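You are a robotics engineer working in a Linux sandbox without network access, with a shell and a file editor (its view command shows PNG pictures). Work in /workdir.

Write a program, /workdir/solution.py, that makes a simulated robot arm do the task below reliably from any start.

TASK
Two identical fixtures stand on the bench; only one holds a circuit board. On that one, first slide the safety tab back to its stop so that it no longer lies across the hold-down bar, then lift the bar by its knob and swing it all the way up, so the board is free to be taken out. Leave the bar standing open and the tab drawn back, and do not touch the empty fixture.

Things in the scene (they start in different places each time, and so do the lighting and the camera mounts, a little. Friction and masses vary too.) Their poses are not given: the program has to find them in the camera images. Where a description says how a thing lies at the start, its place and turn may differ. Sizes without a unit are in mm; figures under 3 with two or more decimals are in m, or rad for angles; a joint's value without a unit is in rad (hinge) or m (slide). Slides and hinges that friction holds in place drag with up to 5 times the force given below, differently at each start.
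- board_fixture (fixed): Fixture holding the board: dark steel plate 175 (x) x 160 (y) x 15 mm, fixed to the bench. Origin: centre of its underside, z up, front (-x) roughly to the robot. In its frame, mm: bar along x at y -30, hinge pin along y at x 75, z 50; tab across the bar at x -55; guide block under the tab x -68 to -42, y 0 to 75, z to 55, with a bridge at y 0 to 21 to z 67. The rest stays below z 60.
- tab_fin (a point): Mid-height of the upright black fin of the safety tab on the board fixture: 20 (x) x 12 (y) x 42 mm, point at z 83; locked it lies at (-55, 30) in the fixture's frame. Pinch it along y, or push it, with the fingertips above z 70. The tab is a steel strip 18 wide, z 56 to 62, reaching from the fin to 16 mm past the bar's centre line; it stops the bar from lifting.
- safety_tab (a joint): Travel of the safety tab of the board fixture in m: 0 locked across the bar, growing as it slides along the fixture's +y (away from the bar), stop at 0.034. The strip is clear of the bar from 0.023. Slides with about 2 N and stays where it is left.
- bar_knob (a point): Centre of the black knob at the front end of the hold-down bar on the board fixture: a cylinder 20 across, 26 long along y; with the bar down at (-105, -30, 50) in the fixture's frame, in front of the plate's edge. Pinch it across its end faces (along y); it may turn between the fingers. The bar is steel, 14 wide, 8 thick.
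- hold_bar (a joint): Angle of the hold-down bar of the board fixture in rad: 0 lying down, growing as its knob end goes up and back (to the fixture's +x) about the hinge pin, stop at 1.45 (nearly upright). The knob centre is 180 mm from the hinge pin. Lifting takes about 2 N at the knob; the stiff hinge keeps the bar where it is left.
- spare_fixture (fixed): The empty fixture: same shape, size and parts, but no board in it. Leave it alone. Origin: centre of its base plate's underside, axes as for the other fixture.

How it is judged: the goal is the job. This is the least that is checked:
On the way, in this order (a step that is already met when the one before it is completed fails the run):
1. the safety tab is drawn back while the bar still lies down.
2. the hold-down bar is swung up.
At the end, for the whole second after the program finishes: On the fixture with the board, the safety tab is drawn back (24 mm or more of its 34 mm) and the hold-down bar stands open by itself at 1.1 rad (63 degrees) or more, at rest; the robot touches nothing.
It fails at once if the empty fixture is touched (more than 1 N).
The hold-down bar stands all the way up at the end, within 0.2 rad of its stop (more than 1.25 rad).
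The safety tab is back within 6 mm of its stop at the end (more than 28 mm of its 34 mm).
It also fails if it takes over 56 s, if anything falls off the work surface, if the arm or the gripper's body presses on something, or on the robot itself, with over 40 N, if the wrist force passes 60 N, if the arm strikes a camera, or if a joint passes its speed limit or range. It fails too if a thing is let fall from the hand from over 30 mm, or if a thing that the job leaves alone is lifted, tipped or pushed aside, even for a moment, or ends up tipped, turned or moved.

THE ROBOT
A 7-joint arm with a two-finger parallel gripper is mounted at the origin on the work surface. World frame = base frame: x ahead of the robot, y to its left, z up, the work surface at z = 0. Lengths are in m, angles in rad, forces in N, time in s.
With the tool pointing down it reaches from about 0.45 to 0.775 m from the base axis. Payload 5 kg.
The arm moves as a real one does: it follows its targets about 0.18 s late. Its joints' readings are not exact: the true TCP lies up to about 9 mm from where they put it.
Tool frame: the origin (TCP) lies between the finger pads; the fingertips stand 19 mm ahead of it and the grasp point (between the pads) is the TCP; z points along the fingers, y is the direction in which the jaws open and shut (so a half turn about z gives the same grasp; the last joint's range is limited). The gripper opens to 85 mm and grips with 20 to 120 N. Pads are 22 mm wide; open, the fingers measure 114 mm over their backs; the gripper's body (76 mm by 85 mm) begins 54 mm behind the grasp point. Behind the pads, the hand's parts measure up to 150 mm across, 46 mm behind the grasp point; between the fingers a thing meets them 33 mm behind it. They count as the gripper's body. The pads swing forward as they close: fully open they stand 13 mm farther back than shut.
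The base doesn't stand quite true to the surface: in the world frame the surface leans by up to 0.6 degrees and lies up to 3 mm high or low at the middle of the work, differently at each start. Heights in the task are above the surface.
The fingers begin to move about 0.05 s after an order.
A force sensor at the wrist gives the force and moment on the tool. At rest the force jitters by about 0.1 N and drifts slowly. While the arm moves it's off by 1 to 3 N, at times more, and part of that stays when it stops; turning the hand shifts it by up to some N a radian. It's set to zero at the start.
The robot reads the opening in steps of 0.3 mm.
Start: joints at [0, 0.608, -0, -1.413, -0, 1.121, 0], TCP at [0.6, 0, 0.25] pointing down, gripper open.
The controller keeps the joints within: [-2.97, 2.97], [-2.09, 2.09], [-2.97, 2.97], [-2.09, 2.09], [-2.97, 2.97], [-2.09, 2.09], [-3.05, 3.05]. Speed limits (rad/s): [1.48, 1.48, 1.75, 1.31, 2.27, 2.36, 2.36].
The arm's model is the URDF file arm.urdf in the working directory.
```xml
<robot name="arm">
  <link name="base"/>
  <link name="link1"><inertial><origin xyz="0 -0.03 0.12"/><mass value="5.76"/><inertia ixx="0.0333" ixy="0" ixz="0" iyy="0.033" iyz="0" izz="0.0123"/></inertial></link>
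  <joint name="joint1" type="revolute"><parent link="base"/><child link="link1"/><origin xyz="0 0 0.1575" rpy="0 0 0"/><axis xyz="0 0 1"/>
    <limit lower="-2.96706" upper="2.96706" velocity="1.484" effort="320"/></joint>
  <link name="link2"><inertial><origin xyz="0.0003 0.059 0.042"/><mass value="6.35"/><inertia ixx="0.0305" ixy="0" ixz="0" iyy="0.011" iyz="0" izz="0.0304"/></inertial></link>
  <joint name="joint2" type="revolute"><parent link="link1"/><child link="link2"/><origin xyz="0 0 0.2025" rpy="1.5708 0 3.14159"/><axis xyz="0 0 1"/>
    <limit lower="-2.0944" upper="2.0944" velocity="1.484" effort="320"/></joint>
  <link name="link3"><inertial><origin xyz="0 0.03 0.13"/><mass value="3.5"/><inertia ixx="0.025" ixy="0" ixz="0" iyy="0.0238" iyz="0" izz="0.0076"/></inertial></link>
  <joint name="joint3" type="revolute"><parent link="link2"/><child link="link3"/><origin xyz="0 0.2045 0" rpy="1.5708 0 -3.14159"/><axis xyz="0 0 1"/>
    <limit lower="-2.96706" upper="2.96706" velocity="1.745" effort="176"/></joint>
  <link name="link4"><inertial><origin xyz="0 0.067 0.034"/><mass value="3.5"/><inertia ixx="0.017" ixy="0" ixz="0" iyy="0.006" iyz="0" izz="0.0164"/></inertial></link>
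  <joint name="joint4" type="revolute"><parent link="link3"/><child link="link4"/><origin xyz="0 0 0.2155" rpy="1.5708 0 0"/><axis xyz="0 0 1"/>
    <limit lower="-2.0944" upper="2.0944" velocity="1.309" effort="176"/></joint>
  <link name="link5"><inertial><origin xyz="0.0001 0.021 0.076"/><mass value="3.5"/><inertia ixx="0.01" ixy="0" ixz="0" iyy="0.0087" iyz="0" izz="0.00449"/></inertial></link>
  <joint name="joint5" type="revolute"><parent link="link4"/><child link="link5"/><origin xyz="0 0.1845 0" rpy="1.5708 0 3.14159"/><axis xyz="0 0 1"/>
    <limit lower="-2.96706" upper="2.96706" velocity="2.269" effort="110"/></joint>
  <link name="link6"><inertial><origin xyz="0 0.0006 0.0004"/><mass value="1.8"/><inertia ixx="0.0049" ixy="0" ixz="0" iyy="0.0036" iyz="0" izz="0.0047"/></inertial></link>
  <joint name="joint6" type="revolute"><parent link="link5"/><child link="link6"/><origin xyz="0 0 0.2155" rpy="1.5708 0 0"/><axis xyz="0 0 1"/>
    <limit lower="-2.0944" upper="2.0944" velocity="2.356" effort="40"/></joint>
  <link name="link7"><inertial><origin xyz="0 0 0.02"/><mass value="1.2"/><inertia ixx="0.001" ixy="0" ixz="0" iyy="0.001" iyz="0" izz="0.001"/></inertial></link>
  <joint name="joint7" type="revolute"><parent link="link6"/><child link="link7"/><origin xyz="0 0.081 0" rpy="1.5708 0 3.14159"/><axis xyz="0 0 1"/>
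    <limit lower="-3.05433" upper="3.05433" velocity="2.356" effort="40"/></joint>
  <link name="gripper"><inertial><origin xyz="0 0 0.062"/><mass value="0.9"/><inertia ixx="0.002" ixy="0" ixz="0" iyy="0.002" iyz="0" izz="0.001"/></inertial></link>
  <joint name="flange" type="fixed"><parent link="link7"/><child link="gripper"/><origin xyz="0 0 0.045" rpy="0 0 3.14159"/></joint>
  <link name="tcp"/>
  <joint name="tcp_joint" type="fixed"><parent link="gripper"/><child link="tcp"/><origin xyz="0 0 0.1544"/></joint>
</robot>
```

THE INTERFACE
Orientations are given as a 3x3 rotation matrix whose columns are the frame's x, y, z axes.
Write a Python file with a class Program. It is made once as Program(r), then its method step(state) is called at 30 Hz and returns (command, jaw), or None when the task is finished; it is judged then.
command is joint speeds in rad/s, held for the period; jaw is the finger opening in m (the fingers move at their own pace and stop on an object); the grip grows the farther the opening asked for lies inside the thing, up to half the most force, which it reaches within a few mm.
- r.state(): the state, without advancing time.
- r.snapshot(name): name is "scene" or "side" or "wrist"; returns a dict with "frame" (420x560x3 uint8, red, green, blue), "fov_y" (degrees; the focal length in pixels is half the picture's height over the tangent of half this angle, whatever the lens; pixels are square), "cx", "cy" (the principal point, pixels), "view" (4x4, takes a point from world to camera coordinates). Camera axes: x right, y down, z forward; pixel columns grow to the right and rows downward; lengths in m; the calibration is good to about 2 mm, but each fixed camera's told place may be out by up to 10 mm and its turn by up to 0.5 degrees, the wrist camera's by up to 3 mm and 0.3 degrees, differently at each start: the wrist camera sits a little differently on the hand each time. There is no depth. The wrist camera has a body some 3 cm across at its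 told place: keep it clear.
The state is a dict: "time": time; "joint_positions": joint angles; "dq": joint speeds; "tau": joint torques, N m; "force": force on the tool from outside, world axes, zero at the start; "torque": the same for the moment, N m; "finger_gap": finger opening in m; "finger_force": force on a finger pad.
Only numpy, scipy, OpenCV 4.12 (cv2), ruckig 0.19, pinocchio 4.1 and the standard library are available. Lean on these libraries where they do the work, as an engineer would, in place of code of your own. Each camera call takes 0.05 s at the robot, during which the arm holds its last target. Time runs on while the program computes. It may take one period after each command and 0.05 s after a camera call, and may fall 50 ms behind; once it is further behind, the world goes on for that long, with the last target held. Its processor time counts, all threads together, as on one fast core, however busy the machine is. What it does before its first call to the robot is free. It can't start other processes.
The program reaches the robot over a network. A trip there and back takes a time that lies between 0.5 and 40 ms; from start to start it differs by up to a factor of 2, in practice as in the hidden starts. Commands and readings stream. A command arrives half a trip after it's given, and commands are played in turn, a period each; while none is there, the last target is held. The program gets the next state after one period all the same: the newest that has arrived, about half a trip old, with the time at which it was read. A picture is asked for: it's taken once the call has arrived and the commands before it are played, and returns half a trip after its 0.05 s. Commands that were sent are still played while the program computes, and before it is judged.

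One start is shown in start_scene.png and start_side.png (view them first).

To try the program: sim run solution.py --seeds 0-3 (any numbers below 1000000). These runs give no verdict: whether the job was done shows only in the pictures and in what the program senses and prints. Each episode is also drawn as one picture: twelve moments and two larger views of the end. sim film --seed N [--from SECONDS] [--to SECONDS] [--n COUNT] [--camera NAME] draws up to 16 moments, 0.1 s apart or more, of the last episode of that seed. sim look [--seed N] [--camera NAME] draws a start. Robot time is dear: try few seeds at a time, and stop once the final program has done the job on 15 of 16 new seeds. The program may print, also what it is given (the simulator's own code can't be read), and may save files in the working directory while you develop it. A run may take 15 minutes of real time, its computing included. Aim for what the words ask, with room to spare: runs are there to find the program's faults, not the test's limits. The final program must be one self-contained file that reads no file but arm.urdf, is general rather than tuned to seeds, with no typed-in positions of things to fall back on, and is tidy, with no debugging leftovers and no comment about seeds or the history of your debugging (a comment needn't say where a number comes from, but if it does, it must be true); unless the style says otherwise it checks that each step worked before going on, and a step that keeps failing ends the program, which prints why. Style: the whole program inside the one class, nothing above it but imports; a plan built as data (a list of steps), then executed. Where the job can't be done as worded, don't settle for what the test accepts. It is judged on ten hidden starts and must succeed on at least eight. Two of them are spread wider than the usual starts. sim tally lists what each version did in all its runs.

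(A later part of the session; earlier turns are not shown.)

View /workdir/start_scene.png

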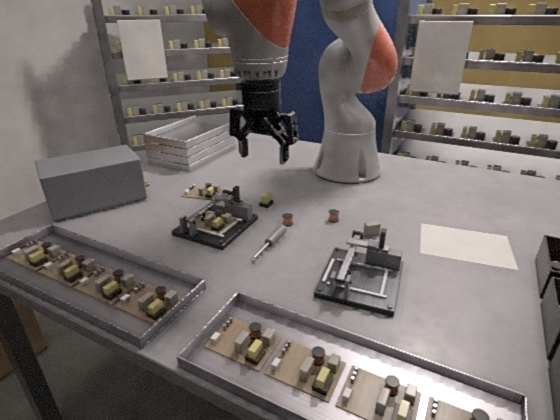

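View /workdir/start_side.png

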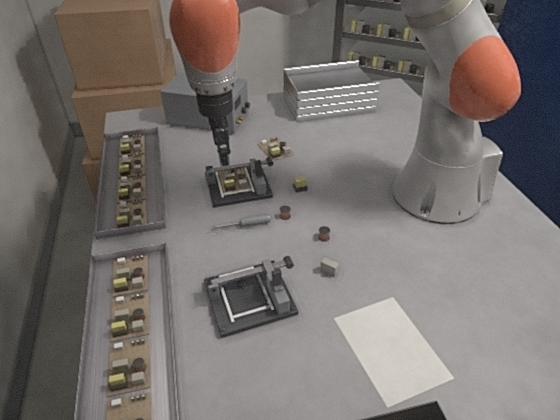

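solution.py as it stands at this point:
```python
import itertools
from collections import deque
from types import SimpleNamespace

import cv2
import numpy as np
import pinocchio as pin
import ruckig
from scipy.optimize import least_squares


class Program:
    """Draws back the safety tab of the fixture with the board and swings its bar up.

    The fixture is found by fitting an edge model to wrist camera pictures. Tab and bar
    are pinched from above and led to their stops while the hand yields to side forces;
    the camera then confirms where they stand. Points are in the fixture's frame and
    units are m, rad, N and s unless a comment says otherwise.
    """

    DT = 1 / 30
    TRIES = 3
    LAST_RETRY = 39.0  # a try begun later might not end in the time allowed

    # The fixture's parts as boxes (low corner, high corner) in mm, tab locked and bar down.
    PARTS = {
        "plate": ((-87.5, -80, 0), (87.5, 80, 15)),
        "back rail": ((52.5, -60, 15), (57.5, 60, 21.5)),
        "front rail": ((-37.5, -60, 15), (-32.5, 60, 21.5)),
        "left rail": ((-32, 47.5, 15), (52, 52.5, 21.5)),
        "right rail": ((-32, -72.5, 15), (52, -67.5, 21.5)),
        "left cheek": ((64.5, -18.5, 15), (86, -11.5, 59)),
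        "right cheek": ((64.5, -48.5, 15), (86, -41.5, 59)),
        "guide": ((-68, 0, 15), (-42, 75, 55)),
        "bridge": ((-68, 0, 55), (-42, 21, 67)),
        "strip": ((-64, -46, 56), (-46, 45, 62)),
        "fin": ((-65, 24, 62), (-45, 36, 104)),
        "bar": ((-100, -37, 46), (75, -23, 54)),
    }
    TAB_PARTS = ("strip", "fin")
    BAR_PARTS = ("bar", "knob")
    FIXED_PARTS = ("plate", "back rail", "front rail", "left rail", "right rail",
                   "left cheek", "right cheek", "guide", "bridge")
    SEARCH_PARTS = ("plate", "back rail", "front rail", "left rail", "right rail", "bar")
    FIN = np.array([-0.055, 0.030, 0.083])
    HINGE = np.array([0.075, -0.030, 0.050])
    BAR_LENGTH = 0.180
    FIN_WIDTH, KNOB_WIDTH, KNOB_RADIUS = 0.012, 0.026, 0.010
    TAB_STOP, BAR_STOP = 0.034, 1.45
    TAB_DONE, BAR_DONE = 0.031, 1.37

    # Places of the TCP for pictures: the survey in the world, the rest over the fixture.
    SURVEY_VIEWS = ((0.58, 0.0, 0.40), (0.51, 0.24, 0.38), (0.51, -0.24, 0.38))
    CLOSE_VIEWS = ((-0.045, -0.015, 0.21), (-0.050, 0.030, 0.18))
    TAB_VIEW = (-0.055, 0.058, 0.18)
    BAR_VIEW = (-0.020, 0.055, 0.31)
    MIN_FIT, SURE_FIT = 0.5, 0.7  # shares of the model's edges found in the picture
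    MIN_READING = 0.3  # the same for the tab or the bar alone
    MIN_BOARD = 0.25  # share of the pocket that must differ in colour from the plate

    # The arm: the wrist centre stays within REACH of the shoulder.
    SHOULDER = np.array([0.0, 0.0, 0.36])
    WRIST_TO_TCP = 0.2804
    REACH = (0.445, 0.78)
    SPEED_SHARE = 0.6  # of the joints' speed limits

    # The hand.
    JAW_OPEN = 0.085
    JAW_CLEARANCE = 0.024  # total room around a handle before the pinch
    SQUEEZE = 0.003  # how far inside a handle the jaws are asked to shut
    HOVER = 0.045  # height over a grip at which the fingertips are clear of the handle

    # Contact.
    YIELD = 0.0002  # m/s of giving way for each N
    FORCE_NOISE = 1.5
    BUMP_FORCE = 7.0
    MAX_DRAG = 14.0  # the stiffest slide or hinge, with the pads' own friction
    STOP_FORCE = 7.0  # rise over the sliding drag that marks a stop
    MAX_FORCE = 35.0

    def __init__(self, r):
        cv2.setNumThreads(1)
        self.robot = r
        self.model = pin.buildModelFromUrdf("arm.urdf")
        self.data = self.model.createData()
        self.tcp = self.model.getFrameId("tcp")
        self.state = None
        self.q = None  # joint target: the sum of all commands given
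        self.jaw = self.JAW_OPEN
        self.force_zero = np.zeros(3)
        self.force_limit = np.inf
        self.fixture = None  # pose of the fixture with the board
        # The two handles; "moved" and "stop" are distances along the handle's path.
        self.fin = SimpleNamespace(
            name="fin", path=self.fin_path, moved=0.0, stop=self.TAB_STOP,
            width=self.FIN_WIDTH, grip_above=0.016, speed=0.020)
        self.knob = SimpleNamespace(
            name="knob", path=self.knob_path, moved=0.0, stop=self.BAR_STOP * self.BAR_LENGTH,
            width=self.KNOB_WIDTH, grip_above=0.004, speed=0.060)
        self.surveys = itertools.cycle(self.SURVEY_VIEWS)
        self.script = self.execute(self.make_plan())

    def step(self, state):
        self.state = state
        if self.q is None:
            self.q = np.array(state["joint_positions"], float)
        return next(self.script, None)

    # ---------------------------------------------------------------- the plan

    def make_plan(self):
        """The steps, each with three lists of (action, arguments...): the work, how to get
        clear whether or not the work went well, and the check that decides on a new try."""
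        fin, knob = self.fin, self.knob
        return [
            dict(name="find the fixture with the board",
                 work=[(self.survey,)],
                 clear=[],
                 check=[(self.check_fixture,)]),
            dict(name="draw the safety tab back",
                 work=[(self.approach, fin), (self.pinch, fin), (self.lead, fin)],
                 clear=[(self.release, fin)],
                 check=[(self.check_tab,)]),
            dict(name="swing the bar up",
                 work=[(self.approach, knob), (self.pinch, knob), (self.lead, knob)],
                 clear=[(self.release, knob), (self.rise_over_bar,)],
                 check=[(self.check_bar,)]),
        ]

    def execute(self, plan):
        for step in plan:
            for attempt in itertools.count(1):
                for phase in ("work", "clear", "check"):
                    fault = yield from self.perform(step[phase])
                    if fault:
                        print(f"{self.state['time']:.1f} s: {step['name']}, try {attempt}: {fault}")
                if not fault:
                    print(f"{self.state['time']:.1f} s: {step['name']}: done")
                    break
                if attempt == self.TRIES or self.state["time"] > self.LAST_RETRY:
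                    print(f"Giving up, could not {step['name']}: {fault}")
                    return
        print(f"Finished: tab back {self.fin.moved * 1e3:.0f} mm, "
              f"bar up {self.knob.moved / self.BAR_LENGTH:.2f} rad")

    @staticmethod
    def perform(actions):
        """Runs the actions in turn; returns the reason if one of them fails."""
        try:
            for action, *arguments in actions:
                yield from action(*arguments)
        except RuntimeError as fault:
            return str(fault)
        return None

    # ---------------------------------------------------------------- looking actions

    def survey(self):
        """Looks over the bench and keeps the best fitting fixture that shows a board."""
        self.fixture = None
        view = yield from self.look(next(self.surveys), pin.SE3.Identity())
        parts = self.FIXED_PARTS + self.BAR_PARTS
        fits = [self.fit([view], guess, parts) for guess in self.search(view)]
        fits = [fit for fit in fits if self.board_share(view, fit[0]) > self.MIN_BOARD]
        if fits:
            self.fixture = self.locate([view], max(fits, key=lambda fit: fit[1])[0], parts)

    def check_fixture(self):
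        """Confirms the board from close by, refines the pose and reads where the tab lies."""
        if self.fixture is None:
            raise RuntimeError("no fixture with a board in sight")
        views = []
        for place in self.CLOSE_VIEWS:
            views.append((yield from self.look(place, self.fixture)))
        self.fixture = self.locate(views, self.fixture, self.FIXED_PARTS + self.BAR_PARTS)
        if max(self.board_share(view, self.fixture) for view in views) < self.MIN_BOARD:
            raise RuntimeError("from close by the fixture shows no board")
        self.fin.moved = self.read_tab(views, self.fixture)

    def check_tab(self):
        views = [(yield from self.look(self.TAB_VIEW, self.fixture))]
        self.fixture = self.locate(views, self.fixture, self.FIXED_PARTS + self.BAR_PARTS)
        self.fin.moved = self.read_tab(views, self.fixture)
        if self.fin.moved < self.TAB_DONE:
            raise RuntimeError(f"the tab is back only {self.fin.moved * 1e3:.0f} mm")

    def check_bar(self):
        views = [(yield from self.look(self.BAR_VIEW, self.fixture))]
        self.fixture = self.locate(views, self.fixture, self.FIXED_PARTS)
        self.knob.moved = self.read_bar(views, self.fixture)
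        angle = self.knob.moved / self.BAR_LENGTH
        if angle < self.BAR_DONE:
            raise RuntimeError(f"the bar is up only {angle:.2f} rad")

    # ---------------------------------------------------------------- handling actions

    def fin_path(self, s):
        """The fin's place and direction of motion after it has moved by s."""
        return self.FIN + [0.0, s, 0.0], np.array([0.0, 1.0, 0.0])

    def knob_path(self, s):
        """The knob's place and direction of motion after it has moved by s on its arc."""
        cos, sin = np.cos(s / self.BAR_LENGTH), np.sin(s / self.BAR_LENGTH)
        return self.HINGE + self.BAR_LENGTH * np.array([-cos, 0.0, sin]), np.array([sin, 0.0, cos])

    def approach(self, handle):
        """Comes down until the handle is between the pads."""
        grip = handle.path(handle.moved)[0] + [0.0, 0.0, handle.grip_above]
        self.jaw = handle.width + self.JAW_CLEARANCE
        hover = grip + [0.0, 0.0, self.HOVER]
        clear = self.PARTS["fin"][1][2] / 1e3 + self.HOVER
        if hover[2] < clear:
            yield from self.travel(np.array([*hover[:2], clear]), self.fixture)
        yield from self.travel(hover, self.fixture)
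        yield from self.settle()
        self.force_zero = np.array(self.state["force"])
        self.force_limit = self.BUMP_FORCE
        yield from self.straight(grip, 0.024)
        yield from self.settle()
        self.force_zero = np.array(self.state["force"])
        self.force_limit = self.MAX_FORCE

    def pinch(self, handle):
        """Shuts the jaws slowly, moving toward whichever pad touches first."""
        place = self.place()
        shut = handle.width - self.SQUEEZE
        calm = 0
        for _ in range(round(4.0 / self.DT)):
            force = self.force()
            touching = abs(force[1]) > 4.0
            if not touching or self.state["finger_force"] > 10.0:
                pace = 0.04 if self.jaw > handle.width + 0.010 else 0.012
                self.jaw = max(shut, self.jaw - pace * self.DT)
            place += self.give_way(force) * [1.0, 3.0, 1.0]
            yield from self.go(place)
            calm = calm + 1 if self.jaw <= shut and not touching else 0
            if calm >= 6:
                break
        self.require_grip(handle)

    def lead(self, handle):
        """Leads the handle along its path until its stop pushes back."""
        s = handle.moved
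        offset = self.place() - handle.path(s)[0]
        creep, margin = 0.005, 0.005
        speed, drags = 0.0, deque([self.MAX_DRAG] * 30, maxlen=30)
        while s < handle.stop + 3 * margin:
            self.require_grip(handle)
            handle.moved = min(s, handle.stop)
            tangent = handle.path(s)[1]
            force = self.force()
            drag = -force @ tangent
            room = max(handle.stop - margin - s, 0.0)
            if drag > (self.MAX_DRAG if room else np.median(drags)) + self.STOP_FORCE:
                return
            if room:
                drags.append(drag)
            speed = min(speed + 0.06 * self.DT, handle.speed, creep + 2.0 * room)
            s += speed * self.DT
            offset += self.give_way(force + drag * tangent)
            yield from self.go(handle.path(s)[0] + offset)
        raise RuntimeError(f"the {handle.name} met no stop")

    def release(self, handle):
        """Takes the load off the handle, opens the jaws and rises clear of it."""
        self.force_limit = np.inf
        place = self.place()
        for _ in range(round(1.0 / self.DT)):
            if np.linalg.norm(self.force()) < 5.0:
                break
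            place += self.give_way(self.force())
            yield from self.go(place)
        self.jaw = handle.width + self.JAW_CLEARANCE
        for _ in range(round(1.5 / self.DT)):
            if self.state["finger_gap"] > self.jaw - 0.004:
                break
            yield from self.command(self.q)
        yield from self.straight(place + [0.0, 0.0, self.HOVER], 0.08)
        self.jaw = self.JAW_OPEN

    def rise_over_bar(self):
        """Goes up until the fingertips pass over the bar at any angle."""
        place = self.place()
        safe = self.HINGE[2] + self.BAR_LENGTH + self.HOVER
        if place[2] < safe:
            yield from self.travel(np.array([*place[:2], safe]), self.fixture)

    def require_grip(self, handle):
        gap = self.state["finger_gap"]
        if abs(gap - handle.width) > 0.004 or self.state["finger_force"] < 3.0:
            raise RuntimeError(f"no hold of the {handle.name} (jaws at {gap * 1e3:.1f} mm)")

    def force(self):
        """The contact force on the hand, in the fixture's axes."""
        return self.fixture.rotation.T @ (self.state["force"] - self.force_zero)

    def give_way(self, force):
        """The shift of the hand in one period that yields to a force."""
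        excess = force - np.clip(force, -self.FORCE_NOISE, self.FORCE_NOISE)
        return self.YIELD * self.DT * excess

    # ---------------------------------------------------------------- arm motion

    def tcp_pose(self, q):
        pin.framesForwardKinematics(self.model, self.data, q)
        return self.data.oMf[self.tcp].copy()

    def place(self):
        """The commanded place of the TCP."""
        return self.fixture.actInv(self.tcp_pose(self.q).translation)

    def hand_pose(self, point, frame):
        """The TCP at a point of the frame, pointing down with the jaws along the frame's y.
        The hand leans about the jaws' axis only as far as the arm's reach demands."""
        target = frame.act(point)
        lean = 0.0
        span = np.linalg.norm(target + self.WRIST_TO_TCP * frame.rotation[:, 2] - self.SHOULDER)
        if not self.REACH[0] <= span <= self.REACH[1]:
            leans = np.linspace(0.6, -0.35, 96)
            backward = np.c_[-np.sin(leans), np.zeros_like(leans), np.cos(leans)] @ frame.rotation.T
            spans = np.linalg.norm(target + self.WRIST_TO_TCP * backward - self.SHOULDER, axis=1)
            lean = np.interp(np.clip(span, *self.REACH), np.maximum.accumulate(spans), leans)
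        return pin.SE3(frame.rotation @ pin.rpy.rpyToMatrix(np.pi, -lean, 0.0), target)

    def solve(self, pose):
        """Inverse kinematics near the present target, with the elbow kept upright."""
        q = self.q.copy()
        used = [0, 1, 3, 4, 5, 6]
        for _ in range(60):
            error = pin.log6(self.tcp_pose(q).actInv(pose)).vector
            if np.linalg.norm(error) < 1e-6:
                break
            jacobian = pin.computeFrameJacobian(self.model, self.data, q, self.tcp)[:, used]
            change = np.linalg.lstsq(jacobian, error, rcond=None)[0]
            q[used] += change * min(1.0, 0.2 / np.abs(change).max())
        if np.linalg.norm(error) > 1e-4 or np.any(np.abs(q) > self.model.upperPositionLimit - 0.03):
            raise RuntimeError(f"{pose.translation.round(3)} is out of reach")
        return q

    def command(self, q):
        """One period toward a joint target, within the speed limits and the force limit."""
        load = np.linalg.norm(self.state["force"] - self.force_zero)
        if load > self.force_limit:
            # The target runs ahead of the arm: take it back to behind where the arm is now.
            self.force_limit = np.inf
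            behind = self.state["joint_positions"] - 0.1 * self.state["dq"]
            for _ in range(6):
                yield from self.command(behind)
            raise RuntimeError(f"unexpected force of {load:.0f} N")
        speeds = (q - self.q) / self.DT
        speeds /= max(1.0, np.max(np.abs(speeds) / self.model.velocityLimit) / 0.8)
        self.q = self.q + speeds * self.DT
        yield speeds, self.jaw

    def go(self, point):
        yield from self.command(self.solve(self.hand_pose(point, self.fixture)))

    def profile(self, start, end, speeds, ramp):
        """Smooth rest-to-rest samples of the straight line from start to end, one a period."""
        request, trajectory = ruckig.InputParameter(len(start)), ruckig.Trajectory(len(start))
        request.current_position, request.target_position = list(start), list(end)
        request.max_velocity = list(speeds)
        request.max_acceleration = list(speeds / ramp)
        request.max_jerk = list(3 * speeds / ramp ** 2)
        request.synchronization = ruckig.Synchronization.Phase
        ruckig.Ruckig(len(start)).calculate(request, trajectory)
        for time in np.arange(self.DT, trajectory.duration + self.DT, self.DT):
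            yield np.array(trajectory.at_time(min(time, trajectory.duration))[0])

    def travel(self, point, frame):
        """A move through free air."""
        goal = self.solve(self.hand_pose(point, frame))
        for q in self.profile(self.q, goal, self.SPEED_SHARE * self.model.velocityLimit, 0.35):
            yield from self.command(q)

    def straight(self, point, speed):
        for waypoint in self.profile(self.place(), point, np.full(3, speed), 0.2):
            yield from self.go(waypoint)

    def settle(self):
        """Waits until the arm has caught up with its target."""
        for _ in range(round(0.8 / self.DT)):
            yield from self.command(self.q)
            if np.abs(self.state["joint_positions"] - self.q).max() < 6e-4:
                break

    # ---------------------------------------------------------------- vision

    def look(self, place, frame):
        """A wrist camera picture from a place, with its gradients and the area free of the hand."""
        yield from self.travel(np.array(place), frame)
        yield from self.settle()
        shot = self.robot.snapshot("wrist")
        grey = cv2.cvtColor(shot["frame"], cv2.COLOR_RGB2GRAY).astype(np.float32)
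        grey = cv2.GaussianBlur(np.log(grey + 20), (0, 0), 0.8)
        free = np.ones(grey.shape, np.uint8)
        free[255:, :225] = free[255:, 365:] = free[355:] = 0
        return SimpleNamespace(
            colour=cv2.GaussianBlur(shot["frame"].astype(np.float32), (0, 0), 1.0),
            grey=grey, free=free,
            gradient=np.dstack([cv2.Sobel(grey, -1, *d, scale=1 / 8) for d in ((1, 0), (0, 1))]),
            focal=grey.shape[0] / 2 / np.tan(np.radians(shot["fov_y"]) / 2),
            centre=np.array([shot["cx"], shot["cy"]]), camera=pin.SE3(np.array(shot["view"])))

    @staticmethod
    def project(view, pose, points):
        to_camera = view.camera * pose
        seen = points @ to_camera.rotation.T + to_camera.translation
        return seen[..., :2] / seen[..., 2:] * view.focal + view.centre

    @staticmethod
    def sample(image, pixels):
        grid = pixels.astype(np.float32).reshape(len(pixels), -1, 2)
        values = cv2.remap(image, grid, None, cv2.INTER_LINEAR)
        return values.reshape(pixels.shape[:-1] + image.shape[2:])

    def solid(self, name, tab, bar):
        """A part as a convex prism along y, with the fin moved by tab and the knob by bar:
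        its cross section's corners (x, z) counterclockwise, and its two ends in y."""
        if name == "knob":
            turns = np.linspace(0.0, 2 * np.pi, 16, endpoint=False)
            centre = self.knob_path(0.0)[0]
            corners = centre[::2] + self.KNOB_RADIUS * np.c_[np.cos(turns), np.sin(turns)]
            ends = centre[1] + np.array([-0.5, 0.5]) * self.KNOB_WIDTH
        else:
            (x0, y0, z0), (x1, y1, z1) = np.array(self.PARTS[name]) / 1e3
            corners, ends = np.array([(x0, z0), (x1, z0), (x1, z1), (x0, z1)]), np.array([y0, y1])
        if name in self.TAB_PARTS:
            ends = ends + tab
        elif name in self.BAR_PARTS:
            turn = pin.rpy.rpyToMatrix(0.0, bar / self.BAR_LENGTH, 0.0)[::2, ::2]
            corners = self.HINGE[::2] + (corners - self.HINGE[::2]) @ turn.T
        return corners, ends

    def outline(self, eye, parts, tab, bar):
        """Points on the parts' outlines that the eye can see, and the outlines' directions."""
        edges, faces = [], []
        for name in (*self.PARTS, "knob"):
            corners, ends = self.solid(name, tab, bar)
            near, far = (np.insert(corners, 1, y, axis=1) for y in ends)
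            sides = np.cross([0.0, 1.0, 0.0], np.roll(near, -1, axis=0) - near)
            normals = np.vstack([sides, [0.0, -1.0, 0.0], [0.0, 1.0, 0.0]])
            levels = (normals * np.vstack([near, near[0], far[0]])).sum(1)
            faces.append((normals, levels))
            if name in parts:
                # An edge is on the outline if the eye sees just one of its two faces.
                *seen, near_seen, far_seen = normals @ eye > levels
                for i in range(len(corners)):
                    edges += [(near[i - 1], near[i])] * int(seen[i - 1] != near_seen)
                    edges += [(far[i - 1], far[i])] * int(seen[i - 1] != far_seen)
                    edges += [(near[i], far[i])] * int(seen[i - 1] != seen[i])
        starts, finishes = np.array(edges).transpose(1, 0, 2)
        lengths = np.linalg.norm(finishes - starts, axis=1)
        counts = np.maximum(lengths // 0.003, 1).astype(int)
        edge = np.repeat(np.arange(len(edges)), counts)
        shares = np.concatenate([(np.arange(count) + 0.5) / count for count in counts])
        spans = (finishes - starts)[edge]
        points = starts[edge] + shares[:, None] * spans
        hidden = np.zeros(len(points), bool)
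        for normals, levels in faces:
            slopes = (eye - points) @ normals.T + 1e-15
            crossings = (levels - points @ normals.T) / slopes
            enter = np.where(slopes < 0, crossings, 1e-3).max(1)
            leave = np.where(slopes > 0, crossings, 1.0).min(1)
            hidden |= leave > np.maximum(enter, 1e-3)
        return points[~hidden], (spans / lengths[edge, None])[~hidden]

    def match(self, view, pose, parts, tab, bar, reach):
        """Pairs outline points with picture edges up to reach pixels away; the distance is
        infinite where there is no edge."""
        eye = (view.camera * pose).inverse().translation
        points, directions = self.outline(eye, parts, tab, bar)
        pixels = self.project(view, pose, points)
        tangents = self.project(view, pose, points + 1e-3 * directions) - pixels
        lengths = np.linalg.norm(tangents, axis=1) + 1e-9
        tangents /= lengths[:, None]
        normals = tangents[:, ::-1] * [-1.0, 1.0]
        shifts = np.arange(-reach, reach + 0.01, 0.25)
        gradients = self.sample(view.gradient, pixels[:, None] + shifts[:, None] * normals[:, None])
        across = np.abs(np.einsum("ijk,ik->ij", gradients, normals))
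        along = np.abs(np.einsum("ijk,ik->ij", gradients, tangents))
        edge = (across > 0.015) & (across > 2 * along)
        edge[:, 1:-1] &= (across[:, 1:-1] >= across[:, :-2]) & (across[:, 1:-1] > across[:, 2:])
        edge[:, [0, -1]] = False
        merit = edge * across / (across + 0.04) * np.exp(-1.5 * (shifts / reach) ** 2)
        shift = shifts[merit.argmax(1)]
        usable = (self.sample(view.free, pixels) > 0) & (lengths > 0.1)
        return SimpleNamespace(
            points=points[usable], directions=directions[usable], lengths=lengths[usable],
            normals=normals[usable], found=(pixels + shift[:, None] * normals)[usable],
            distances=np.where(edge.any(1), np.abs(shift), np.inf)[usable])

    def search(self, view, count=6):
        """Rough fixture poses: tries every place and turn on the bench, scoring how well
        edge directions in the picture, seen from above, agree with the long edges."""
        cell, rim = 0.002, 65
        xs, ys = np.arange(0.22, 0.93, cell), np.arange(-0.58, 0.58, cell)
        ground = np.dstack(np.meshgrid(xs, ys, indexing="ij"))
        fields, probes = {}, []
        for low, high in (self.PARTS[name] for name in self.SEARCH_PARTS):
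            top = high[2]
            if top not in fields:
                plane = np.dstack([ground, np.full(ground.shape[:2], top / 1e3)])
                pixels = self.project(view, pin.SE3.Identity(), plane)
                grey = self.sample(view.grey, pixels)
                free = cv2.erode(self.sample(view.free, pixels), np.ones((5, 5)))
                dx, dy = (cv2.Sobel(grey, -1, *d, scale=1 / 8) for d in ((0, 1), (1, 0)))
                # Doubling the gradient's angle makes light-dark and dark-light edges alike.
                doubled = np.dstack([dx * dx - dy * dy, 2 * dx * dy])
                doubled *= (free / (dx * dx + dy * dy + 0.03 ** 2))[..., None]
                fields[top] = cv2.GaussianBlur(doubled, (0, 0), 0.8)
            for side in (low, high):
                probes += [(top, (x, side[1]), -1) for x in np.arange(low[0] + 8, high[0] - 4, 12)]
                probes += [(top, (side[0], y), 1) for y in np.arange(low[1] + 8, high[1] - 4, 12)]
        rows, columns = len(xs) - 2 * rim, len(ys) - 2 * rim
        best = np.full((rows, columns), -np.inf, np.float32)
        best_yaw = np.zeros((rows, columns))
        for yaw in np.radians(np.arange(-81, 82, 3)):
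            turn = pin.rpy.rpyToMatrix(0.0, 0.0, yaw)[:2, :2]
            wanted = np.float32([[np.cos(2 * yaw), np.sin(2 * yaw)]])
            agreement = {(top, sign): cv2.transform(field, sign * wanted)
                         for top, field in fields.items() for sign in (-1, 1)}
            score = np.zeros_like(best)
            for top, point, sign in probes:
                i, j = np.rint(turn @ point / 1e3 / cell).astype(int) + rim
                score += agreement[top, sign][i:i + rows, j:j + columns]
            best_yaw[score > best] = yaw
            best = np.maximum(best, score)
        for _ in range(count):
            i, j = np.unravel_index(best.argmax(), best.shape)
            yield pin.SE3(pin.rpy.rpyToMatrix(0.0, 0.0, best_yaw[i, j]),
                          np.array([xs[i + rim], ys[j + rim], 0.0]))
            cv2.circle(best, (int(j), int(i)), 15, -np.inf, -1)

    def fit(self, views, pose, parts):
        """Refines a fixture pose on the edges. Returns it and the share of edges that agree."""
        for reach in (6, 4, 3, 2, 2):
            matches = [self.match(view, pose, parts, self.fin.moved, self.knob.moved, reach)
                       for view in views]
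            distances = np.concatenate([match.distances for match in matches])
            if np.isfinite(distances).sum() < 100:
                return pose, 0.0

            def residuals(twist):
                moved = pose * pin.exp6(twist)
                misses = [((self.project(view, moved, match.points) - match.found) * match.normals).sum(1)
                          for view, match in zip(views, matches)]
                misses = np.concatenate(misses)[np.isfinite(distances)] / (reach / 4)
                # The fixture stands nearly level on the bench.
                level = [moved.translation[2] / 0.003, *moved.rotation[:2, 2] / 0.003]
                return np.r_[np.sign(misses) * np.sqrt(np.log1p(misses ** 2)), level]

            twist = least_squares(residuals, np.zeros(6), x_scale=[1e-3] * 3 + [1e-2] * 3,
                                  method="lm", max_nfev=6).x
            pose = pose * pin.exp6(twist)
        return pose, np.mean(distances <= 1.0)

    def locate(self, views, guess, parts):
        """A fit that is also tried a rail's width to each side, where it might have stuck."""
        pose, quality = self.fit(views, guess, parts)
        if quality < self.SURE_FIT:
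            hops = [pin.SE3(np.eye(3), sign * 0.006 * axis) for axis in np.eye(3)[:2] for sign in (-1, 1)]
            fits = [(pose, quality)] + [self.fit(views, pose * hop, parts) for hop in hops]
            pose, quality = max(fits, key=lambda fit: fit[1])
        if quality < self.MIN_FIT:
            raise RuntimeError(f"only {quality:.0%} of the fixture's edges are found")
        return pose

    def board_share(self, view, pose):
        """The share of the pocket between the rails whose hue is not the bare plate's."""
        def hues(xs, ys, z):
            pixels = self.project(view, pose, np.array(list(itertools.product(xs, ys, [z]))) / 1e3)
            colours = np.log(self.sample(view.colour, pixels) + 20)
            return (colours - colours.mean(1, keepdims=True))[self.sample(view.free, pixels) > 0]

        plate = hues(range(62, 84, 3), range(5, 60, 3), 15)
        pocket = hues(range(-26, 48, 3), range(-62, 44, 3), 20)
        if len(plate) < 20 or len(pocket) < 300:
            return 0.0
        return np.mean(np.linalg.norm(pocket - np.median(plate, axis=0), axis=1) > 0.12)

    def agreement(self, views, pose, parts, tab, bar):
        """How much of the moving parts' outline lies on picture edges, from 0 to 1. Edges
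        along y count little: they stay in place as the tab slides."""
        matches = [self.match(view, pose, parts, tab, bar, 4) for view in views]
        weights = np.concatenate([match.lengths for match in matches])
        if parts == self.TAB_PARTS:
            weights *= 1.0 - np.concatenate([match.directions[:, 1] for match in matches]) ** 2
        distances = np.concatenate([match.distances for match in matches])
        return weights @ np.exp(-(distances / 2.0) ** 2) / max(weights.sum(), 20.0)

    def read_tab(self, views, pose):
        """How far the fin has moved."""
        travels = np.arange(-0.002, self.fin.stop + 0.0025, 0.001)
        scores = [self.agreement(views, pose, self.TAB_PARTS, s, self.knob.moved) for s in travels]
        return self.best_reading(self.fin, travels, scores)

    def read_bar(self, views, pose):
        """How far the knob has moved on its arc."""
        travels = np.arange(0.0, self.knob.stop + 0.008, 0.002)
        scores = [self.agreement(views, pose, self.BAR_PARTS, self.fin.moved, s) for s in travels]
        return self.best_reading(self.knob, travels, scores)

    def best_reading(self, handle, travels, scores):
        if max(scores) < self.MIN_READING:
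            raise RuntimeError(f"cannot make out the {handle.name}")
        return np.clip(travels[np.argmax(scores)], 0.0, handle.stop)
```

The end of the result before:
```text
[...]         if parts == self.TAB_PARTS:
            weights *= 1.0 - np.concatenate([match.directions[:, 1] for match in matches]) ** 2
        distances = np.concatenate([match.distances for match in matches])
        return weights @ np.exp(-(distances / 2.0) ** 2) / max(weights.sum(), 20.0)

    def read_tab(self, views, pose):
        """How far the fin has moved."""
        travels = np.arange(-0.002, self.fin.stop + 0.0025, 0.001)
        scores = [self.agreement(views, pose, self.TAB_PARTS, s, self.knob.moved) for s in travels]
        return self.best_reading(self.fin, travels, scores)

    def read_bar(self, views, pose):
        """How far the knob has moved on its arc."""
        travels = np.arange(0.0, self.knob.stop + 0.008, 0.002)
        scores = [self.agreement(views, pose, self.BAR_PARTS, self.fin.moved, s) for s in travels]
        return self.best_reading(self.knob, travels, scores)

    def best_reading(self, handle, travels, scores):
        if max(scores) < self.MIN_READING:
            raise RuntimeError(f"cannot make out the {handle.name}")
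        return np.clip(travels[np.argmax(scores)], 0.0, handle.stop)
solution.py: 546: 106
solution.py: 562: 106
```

```bash
cd /workdir; python3 - <<'EOF'
s=open('solution.py').read()
def rep(a,b,n=1):
    global s
    assert s.count(a)==n,a; s=s.replace(a,b)
rep('''                misses = [((self.project(view, moved, match.points) - match.found) * match.normals).sum(1)
                          for view, match in zip(views, matches)]
                misses = np.concatenate(misses)[np.isfinite(distances)] / (reach / 4)
''','''                misses = [(self.project(view, moved, match.points) - match.found) * match.normals
                          for view, match in zip(views, matches)]
                misses = np.vstack(misses).sum(1)[np.isfinite(distances)] / (reach / 4)
''')
rep('''            hops = [pin.SE3(np.eye(3), sign * 0.006 * axis) for axis in np.eye(3)[:2] for sign in (-1, 1)]
''','''            hops = [pin.SE3(np.eye(3), side * axis)
                    for axis in np.eye(3)[:2] for side in (-0.006, 0.006)]
''')
rep('''            agreement = {(top, sign): cv2.transform(field, sign * wanted)
                         for top''','''            votes = {(top, sign): cv2.transform(field, sign * wanted)
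                     for top''')
rep("score += agreement[top","score += votes[top")
rep('''from 0 to 1. Edges
        along y count little: they stay in place as the tab slides."""''','''from 0 to 1. The tab's
        edges along y do not count: they stay in place as it slides."""''')
rep("free[355:] = 0\n","free[355:] = 0  # fingers and palm\n")
rep("def agreement(self, views, pose, parts","def agreement(self, views, parts")
rep("[self.match(view, pose, parts, tab, bar, 4)","[self.match(view, self.fixture, parts, tab, bar, 4)")
rep("self.agreement(views, pose, ","self.agreement(views, ",2)
rep("_tab(self, views, pose)","_tab(self, views)"); rep("_bar(self, views, pose)","_bar(self, views)")
rep("self.read_tab(views, self.fixture)","self.read_tab(views)",2); rep("self.read_bar(views, self.fixture)","self.read_bar(views)")
rep("self.straight(grip, 0.024)","self.straight(grip, self.DESCENT_SPEED)")
rep("self.straight(place + [0.0, 0.0, self.HOVER], 0.08)","self.straight(place + [0.0, 0.0, self.HOVER], self.RISE_SPEED)")
rep("are clear of the handle\n","are clear of the handle\n    DESCENT_SPEED, RISE_SPEED = 0.024, 0.08\n")
open('solution.py','w').write(s)
EOF
sim run solution.py --seeds 100-107
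```

```text
seed 100: ran (34.22 s, 1.26 s of it while the program computed)
  peaks (forces smoothed over 0.04 s; joint_speed as a share of its limit): {'wrist_N': 22.09, 'joint_speed': 0.59}
  printed:
    4.5 s: find the fixture with the board: done
    16.1 s: draw the safety tab back: done
    32.6 s: swing the bar up: done
    Finished: tab back 34 mm, bar up 1.45 rad
seed 101: ran (34.81 s, 1.03 s of it while the program computed)
  peaks (forces smoothed over 0.04 s; joint_speed as a share of its limit): {'wrist_N': 19.1, 'joint_speed': 0.59}
  printed:
    4.4 s: find the fixture with the board: done
    16.5 s: draw the safety tab back: done
    33.2 s: swing the bar up: done
    Finished: tab back 34 mm, bar up 1.42 rad
seed 102: ran (33.33 s, 1.03 s of it while the program computed)
  peaks (forces smoothed over 0.04 s; joint_speed as a share of its limit): {'wrist_N': 20.88, 'joint_speed': 0.57}
  printed:
    4.2 s: find the fixture with the board: done
    15.8 s: draw the safety tab back: done
    31.8 s: swing the bar up: done
    Finished: tab back 34 mm, bar up 1.44 rad
seed 103: ran (34.94 s, 1.01 s of it while the program computed)
  peaks (forces smoothed over 0.04 s; joint_speed as a share of its limit): {'wrist_N': 21.33, 'joint_speed': 0.59}
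  printed:
    4.4 s: find the fixture with the board: done
    16.6 s: draw the safety tab back: done
    33.3 s: swing the bar up: done
    Finished: tab back 34 mm, bar up 1.44 rad
seed 104: ran (33.39 s, 1.06 s of it while the program computed)
  peaks (forces smoothed over 0.04 s; joint_speed as a share of its limit): {'wrist_N': 23.47, 'joint_speed': 0.53}
  printed:
    4.0 s: find the fixture with the board: done
    15.6 s: draw the safety tab back: done
    31.7 s: swing the bar up: done
    Finished: tab back 34 mm, bar up 1.44 rad
seed 105: ran (35.7 s, 1.12 s of it while the program computed)
  peaks (forces smoothed over 0.04 s; joint_speed as a share of its limit): {'wrist_N': 20.36, 'joint_speed': 0.53}
  printed:
    4.0 s: find the fixture with the board: done
    16.9 s: draw the safety tab back: done
    34.1 s: swing the bar up: done
    Finished: tab back 34 mm, bar up 1.45 rad
seed 106: ran (34.59 s, 1.11 s of it while the program computed)
  peaks (forces smoothed over 0.04 s; joint_speed as a share of its limit): {'wrist_N': 21.47, 'joint_speed': 0.57}
  printed:
    4.4 s: find the fixture with the board: done
    16.2 s: draw the safety tab back: done
    33.0 s: swing the bar up: done
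    Finished: tab back 34 mm, bar up 1.43 rad
seed 107: ran (34.27 s, 1.1 s of it while the program computed)
  peaks (forces smoothed over 0.04 s; joint_speed as a share of its limit): {'wrist_N': 18.98, 'joint_speed': 0.59}
  printed:
    4.4 s: find the fixture with the board: done
    16.1 s: draw the safety tab back: done
    32.7 s: swing the bar up: done
    Finished: tab back 34 mm, bar up 1.44 rad
seed 100 drawn, picture: /workdir/pics/film_19_100.png
seed 101 drawn, picture: /workdir/pics/film_19_101.png
seed 102 drawn, picture: /workdir/pics/film_19_102.png
seed 103 drawn, picture: /workdir/pics/film_19_103.png
seed 104 drawn, picture: /workdir/pics/film_19_104.png
seed 105 drawn, picture: /workdir/pics/film_19_105.png
seed 106 drawn, picture: /workdir/pics/film_19_106.png
seed 107 drawn, picture: /workdir/pics/film_19_107.png
8 run
```

```bash
cd /workdir; sim run solution.py --seeds 108-115 | grep -v drawn; sim tally; python3 - <<'EOF'
import cv2,glob,numpy as np
for k,r in enumerate((range(100,108),range(108,116))):
    I=[cv2.resize(cv2.imread(sorted(glob.glob('pics/film_*_%d.png'%s))[-1])[675:],None,fx=.8,fy=.8,interpolation=cv2.INTER_AREA) for s in r]
    for im,s in zip(I,r): cv2.putText(im,str(s),(5,40),0,.9,(0,255,255),2)
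    cv2.imwrite('dev/end%d.png'%k,np.vstack([np.hstack(I[i:i+2]) for i in range(0,8,2)]))
EOF
```

View /workdir/dev/end0.png

View /workdir/dev/end1.png

```text
seed 108: ran (33.98 s, 1.43 s of it while the program computed)
  peaks (forces smoothed over 0.04 s; joint_speed as a share of its limit): {'wrist_N': 20.78, 'joint_speed': 0.56}
  printed:
    4.2 s: find the fixture with the board: done
    16.2 s: draw the safety tab back: done
    32.4 s: swing the bar up: done
    Finished: tab back 34 mm, bar up 1.43 rad
seed 109: ran (35.97 s, 1.17 s of it while the program computed)
  peaks (forces smoothed over 0.04 s; joint_speed as a share of its limit): {'wrist_N': 22.88, 'joint_speed': 0.55}
  printed:
    4.2 s: find the fixture with the board: done
    17.2 s: draw the safety tab back: done
    34.4 s: swing the bar up: done
    Finished: tab back 34 mm, bar up 1.42 rad
seed 110: ran (34.84 s, 1.35 s of it while the program computed)
  peaks (forces smoothed over 0.04 s; joint_speed as a share of its limit): {'wrist_N': 22.09, 'joint_speed': 0.6}
  printed:
    4.5 s: find the fixture with the board: done
    16.6 s: draw the safety tab back: done
    33.2 s: swing the bar up: done
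    Finished: tab back 34 mm, bar up 1.44 rad
seed 111: ran (34.37 s, 1.11 s of it while the program computed)
  peaks (forces smoothed over 0.04 s; joint_speed as a share of its limit): {'wrist_N': 23.44, 'joint_speed': 0.46}
  printed:
    4.1 s: find the fixture with the board: done
    16.2 s: draw the safety tab back: done
    32.7 s: swing the bar up: done
    Finished: tab back 34 mm, bar up 1.44 rad
seed 112: ran (35.05 s, 1.07 s of it while the program computed)
  peaks (forces smoothed over 0.04 s; joint_speed as a share of its limit): {'wrist_N': 20.96, 'joint_speed': 0.54}
  printed:
    4.2 s: find the fixture with the board: done
    16.4 s: draw the safety tab back: done
    33.5 s: swing the bar up: done
    Finished: tab back 34 mm, bar up 1.43 rad
seed 113: ran (34.28 s, 1.08 s of it while the program computed)
  peaks (forces smoothed over 0.04 s; joint_speed as a share of its limit): {'wrist_N': 22.76, 'joint_speed': 0.41}
  printed:
    4.0 s: find the fixture with the board: done
    16.3 s: draw the safety tab back: done
    32.7 s: swing the bar up: done
    Finished: tab back 34 mm, bar up 1.44 rad
seed 114: ran (34.31 s, 1.11 s of it while the program computed)
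  peaks (forces smoothed over 0.04 s; joint_speed as a share of its limit): {'wrist_N': 20.35, 'joint_speed': 0.57}
  printed:
    4.3 s: find the fixture with the board: done
    16.2 s: draw the safety tab back: done
    32.7 s: swing the bar up: done
    Finished: tab back 34 mm, bar up 1.43 rad
seed 115: ran (34.51 s, 1.27 s of it while the program computed)
  peaks (forces smoothed over 0.04 s; joint_speed as a share of its limit): {'wrist_N': 22.59, 'joint_speed': 0.59}
  printed:
    4.4 s: find the fixture with the board: done
    16.4 s: draw the safety tab back: done
    32.9 s: swing the bar up: done
    Finished: tab back 34 mm, bar up 1.44 rad
8 run
version 1, dev/collect.py: 2 runs, on seeds 0-1; peak wrist force 2 N, highest fall 0 mm, largest shift of a thing to be left alone 0 mm
version 2, dev/dbg.py: 2 runs, on seeds 0-1; peak wrist force 22 N, highest fall 0 mm, largest shift of a thing to be left alone 0 mm
version 3, dev/dbg.py: 6 runs, on seeds 6-9,11-12; peak wrist force 23 N, highest fall 0 mm, largest shift of a thing to be left alone 0 mm
version 4, dev/fault.py: 1 runs, on seeds 3; peak wrist force 48 N, highest fall 0 mm, largest shift of a thing to be left alone 0 mm
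version 5, solution.py as it stands: 16 runs, on seeds 100-115; peak wrist force 24 N, highest fall 0 mm, largest shift of a thing to be left alone 0 mm
```

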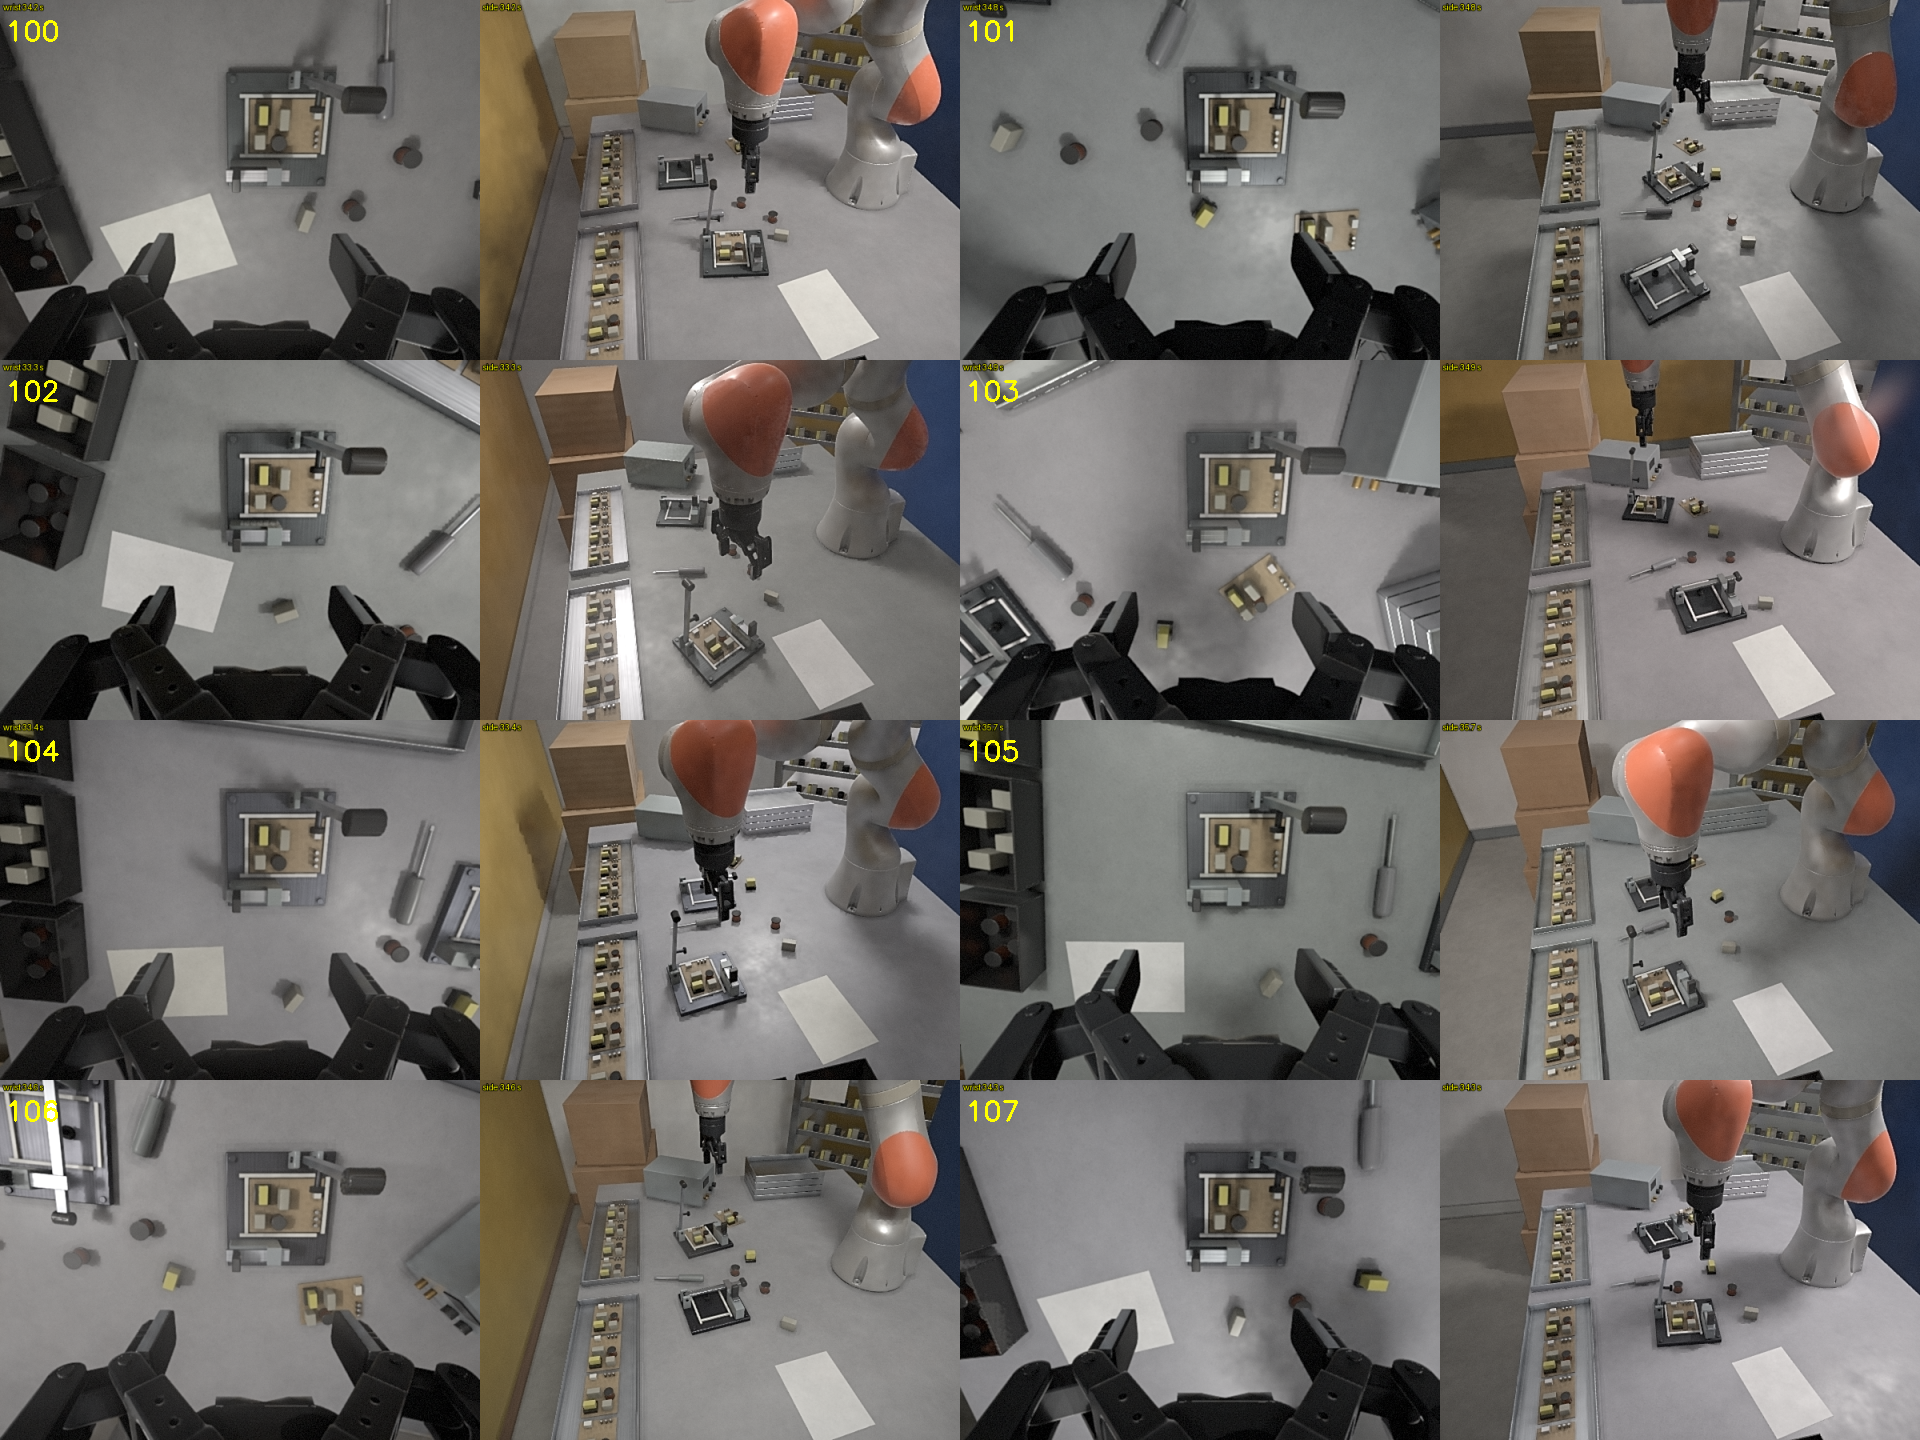

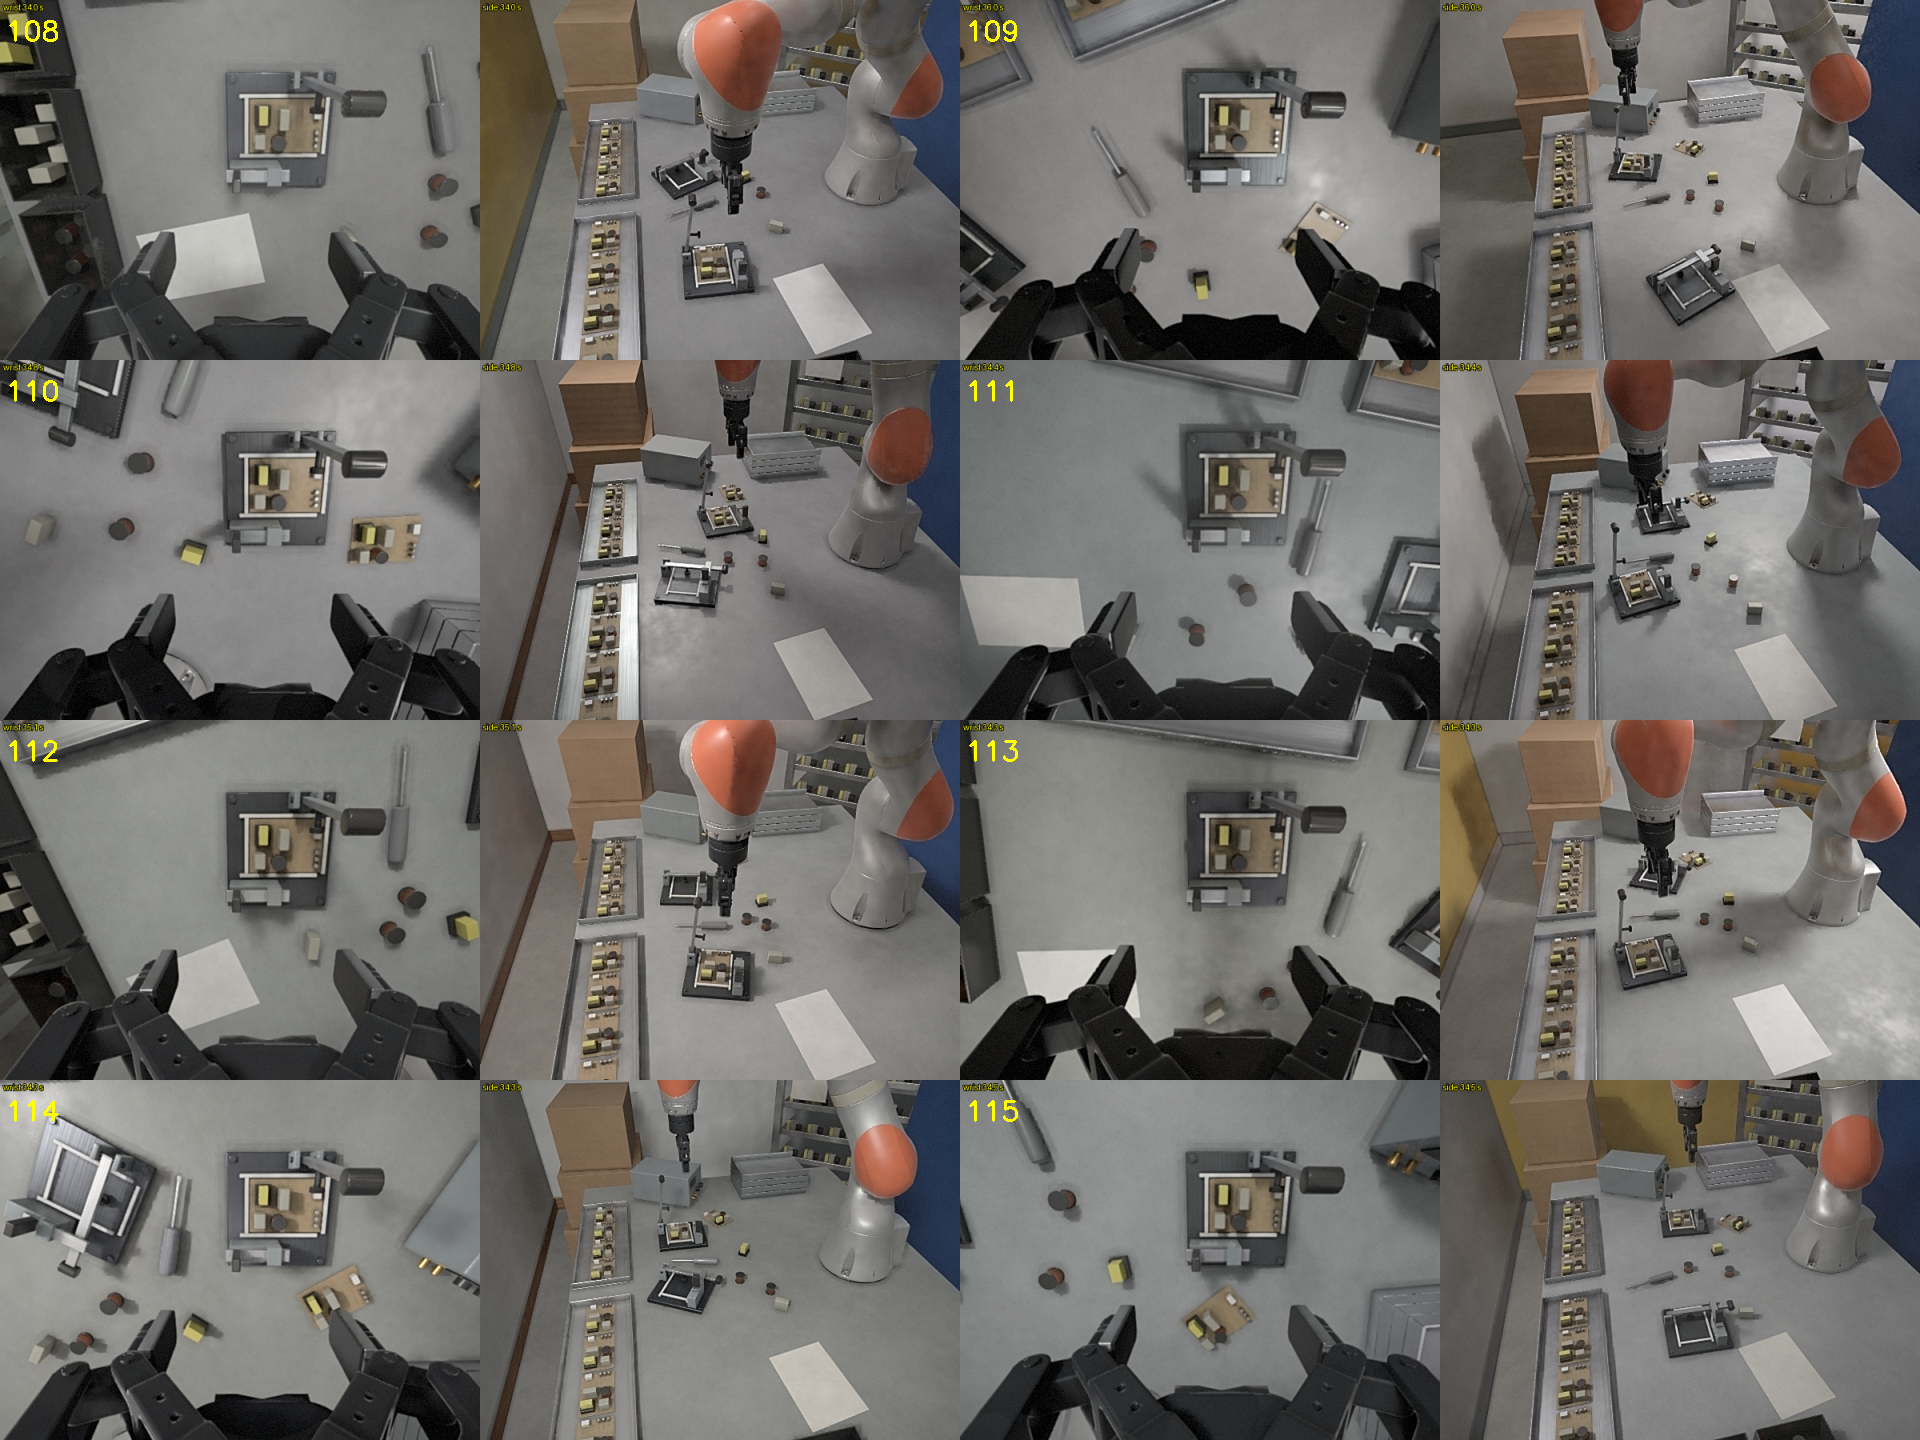

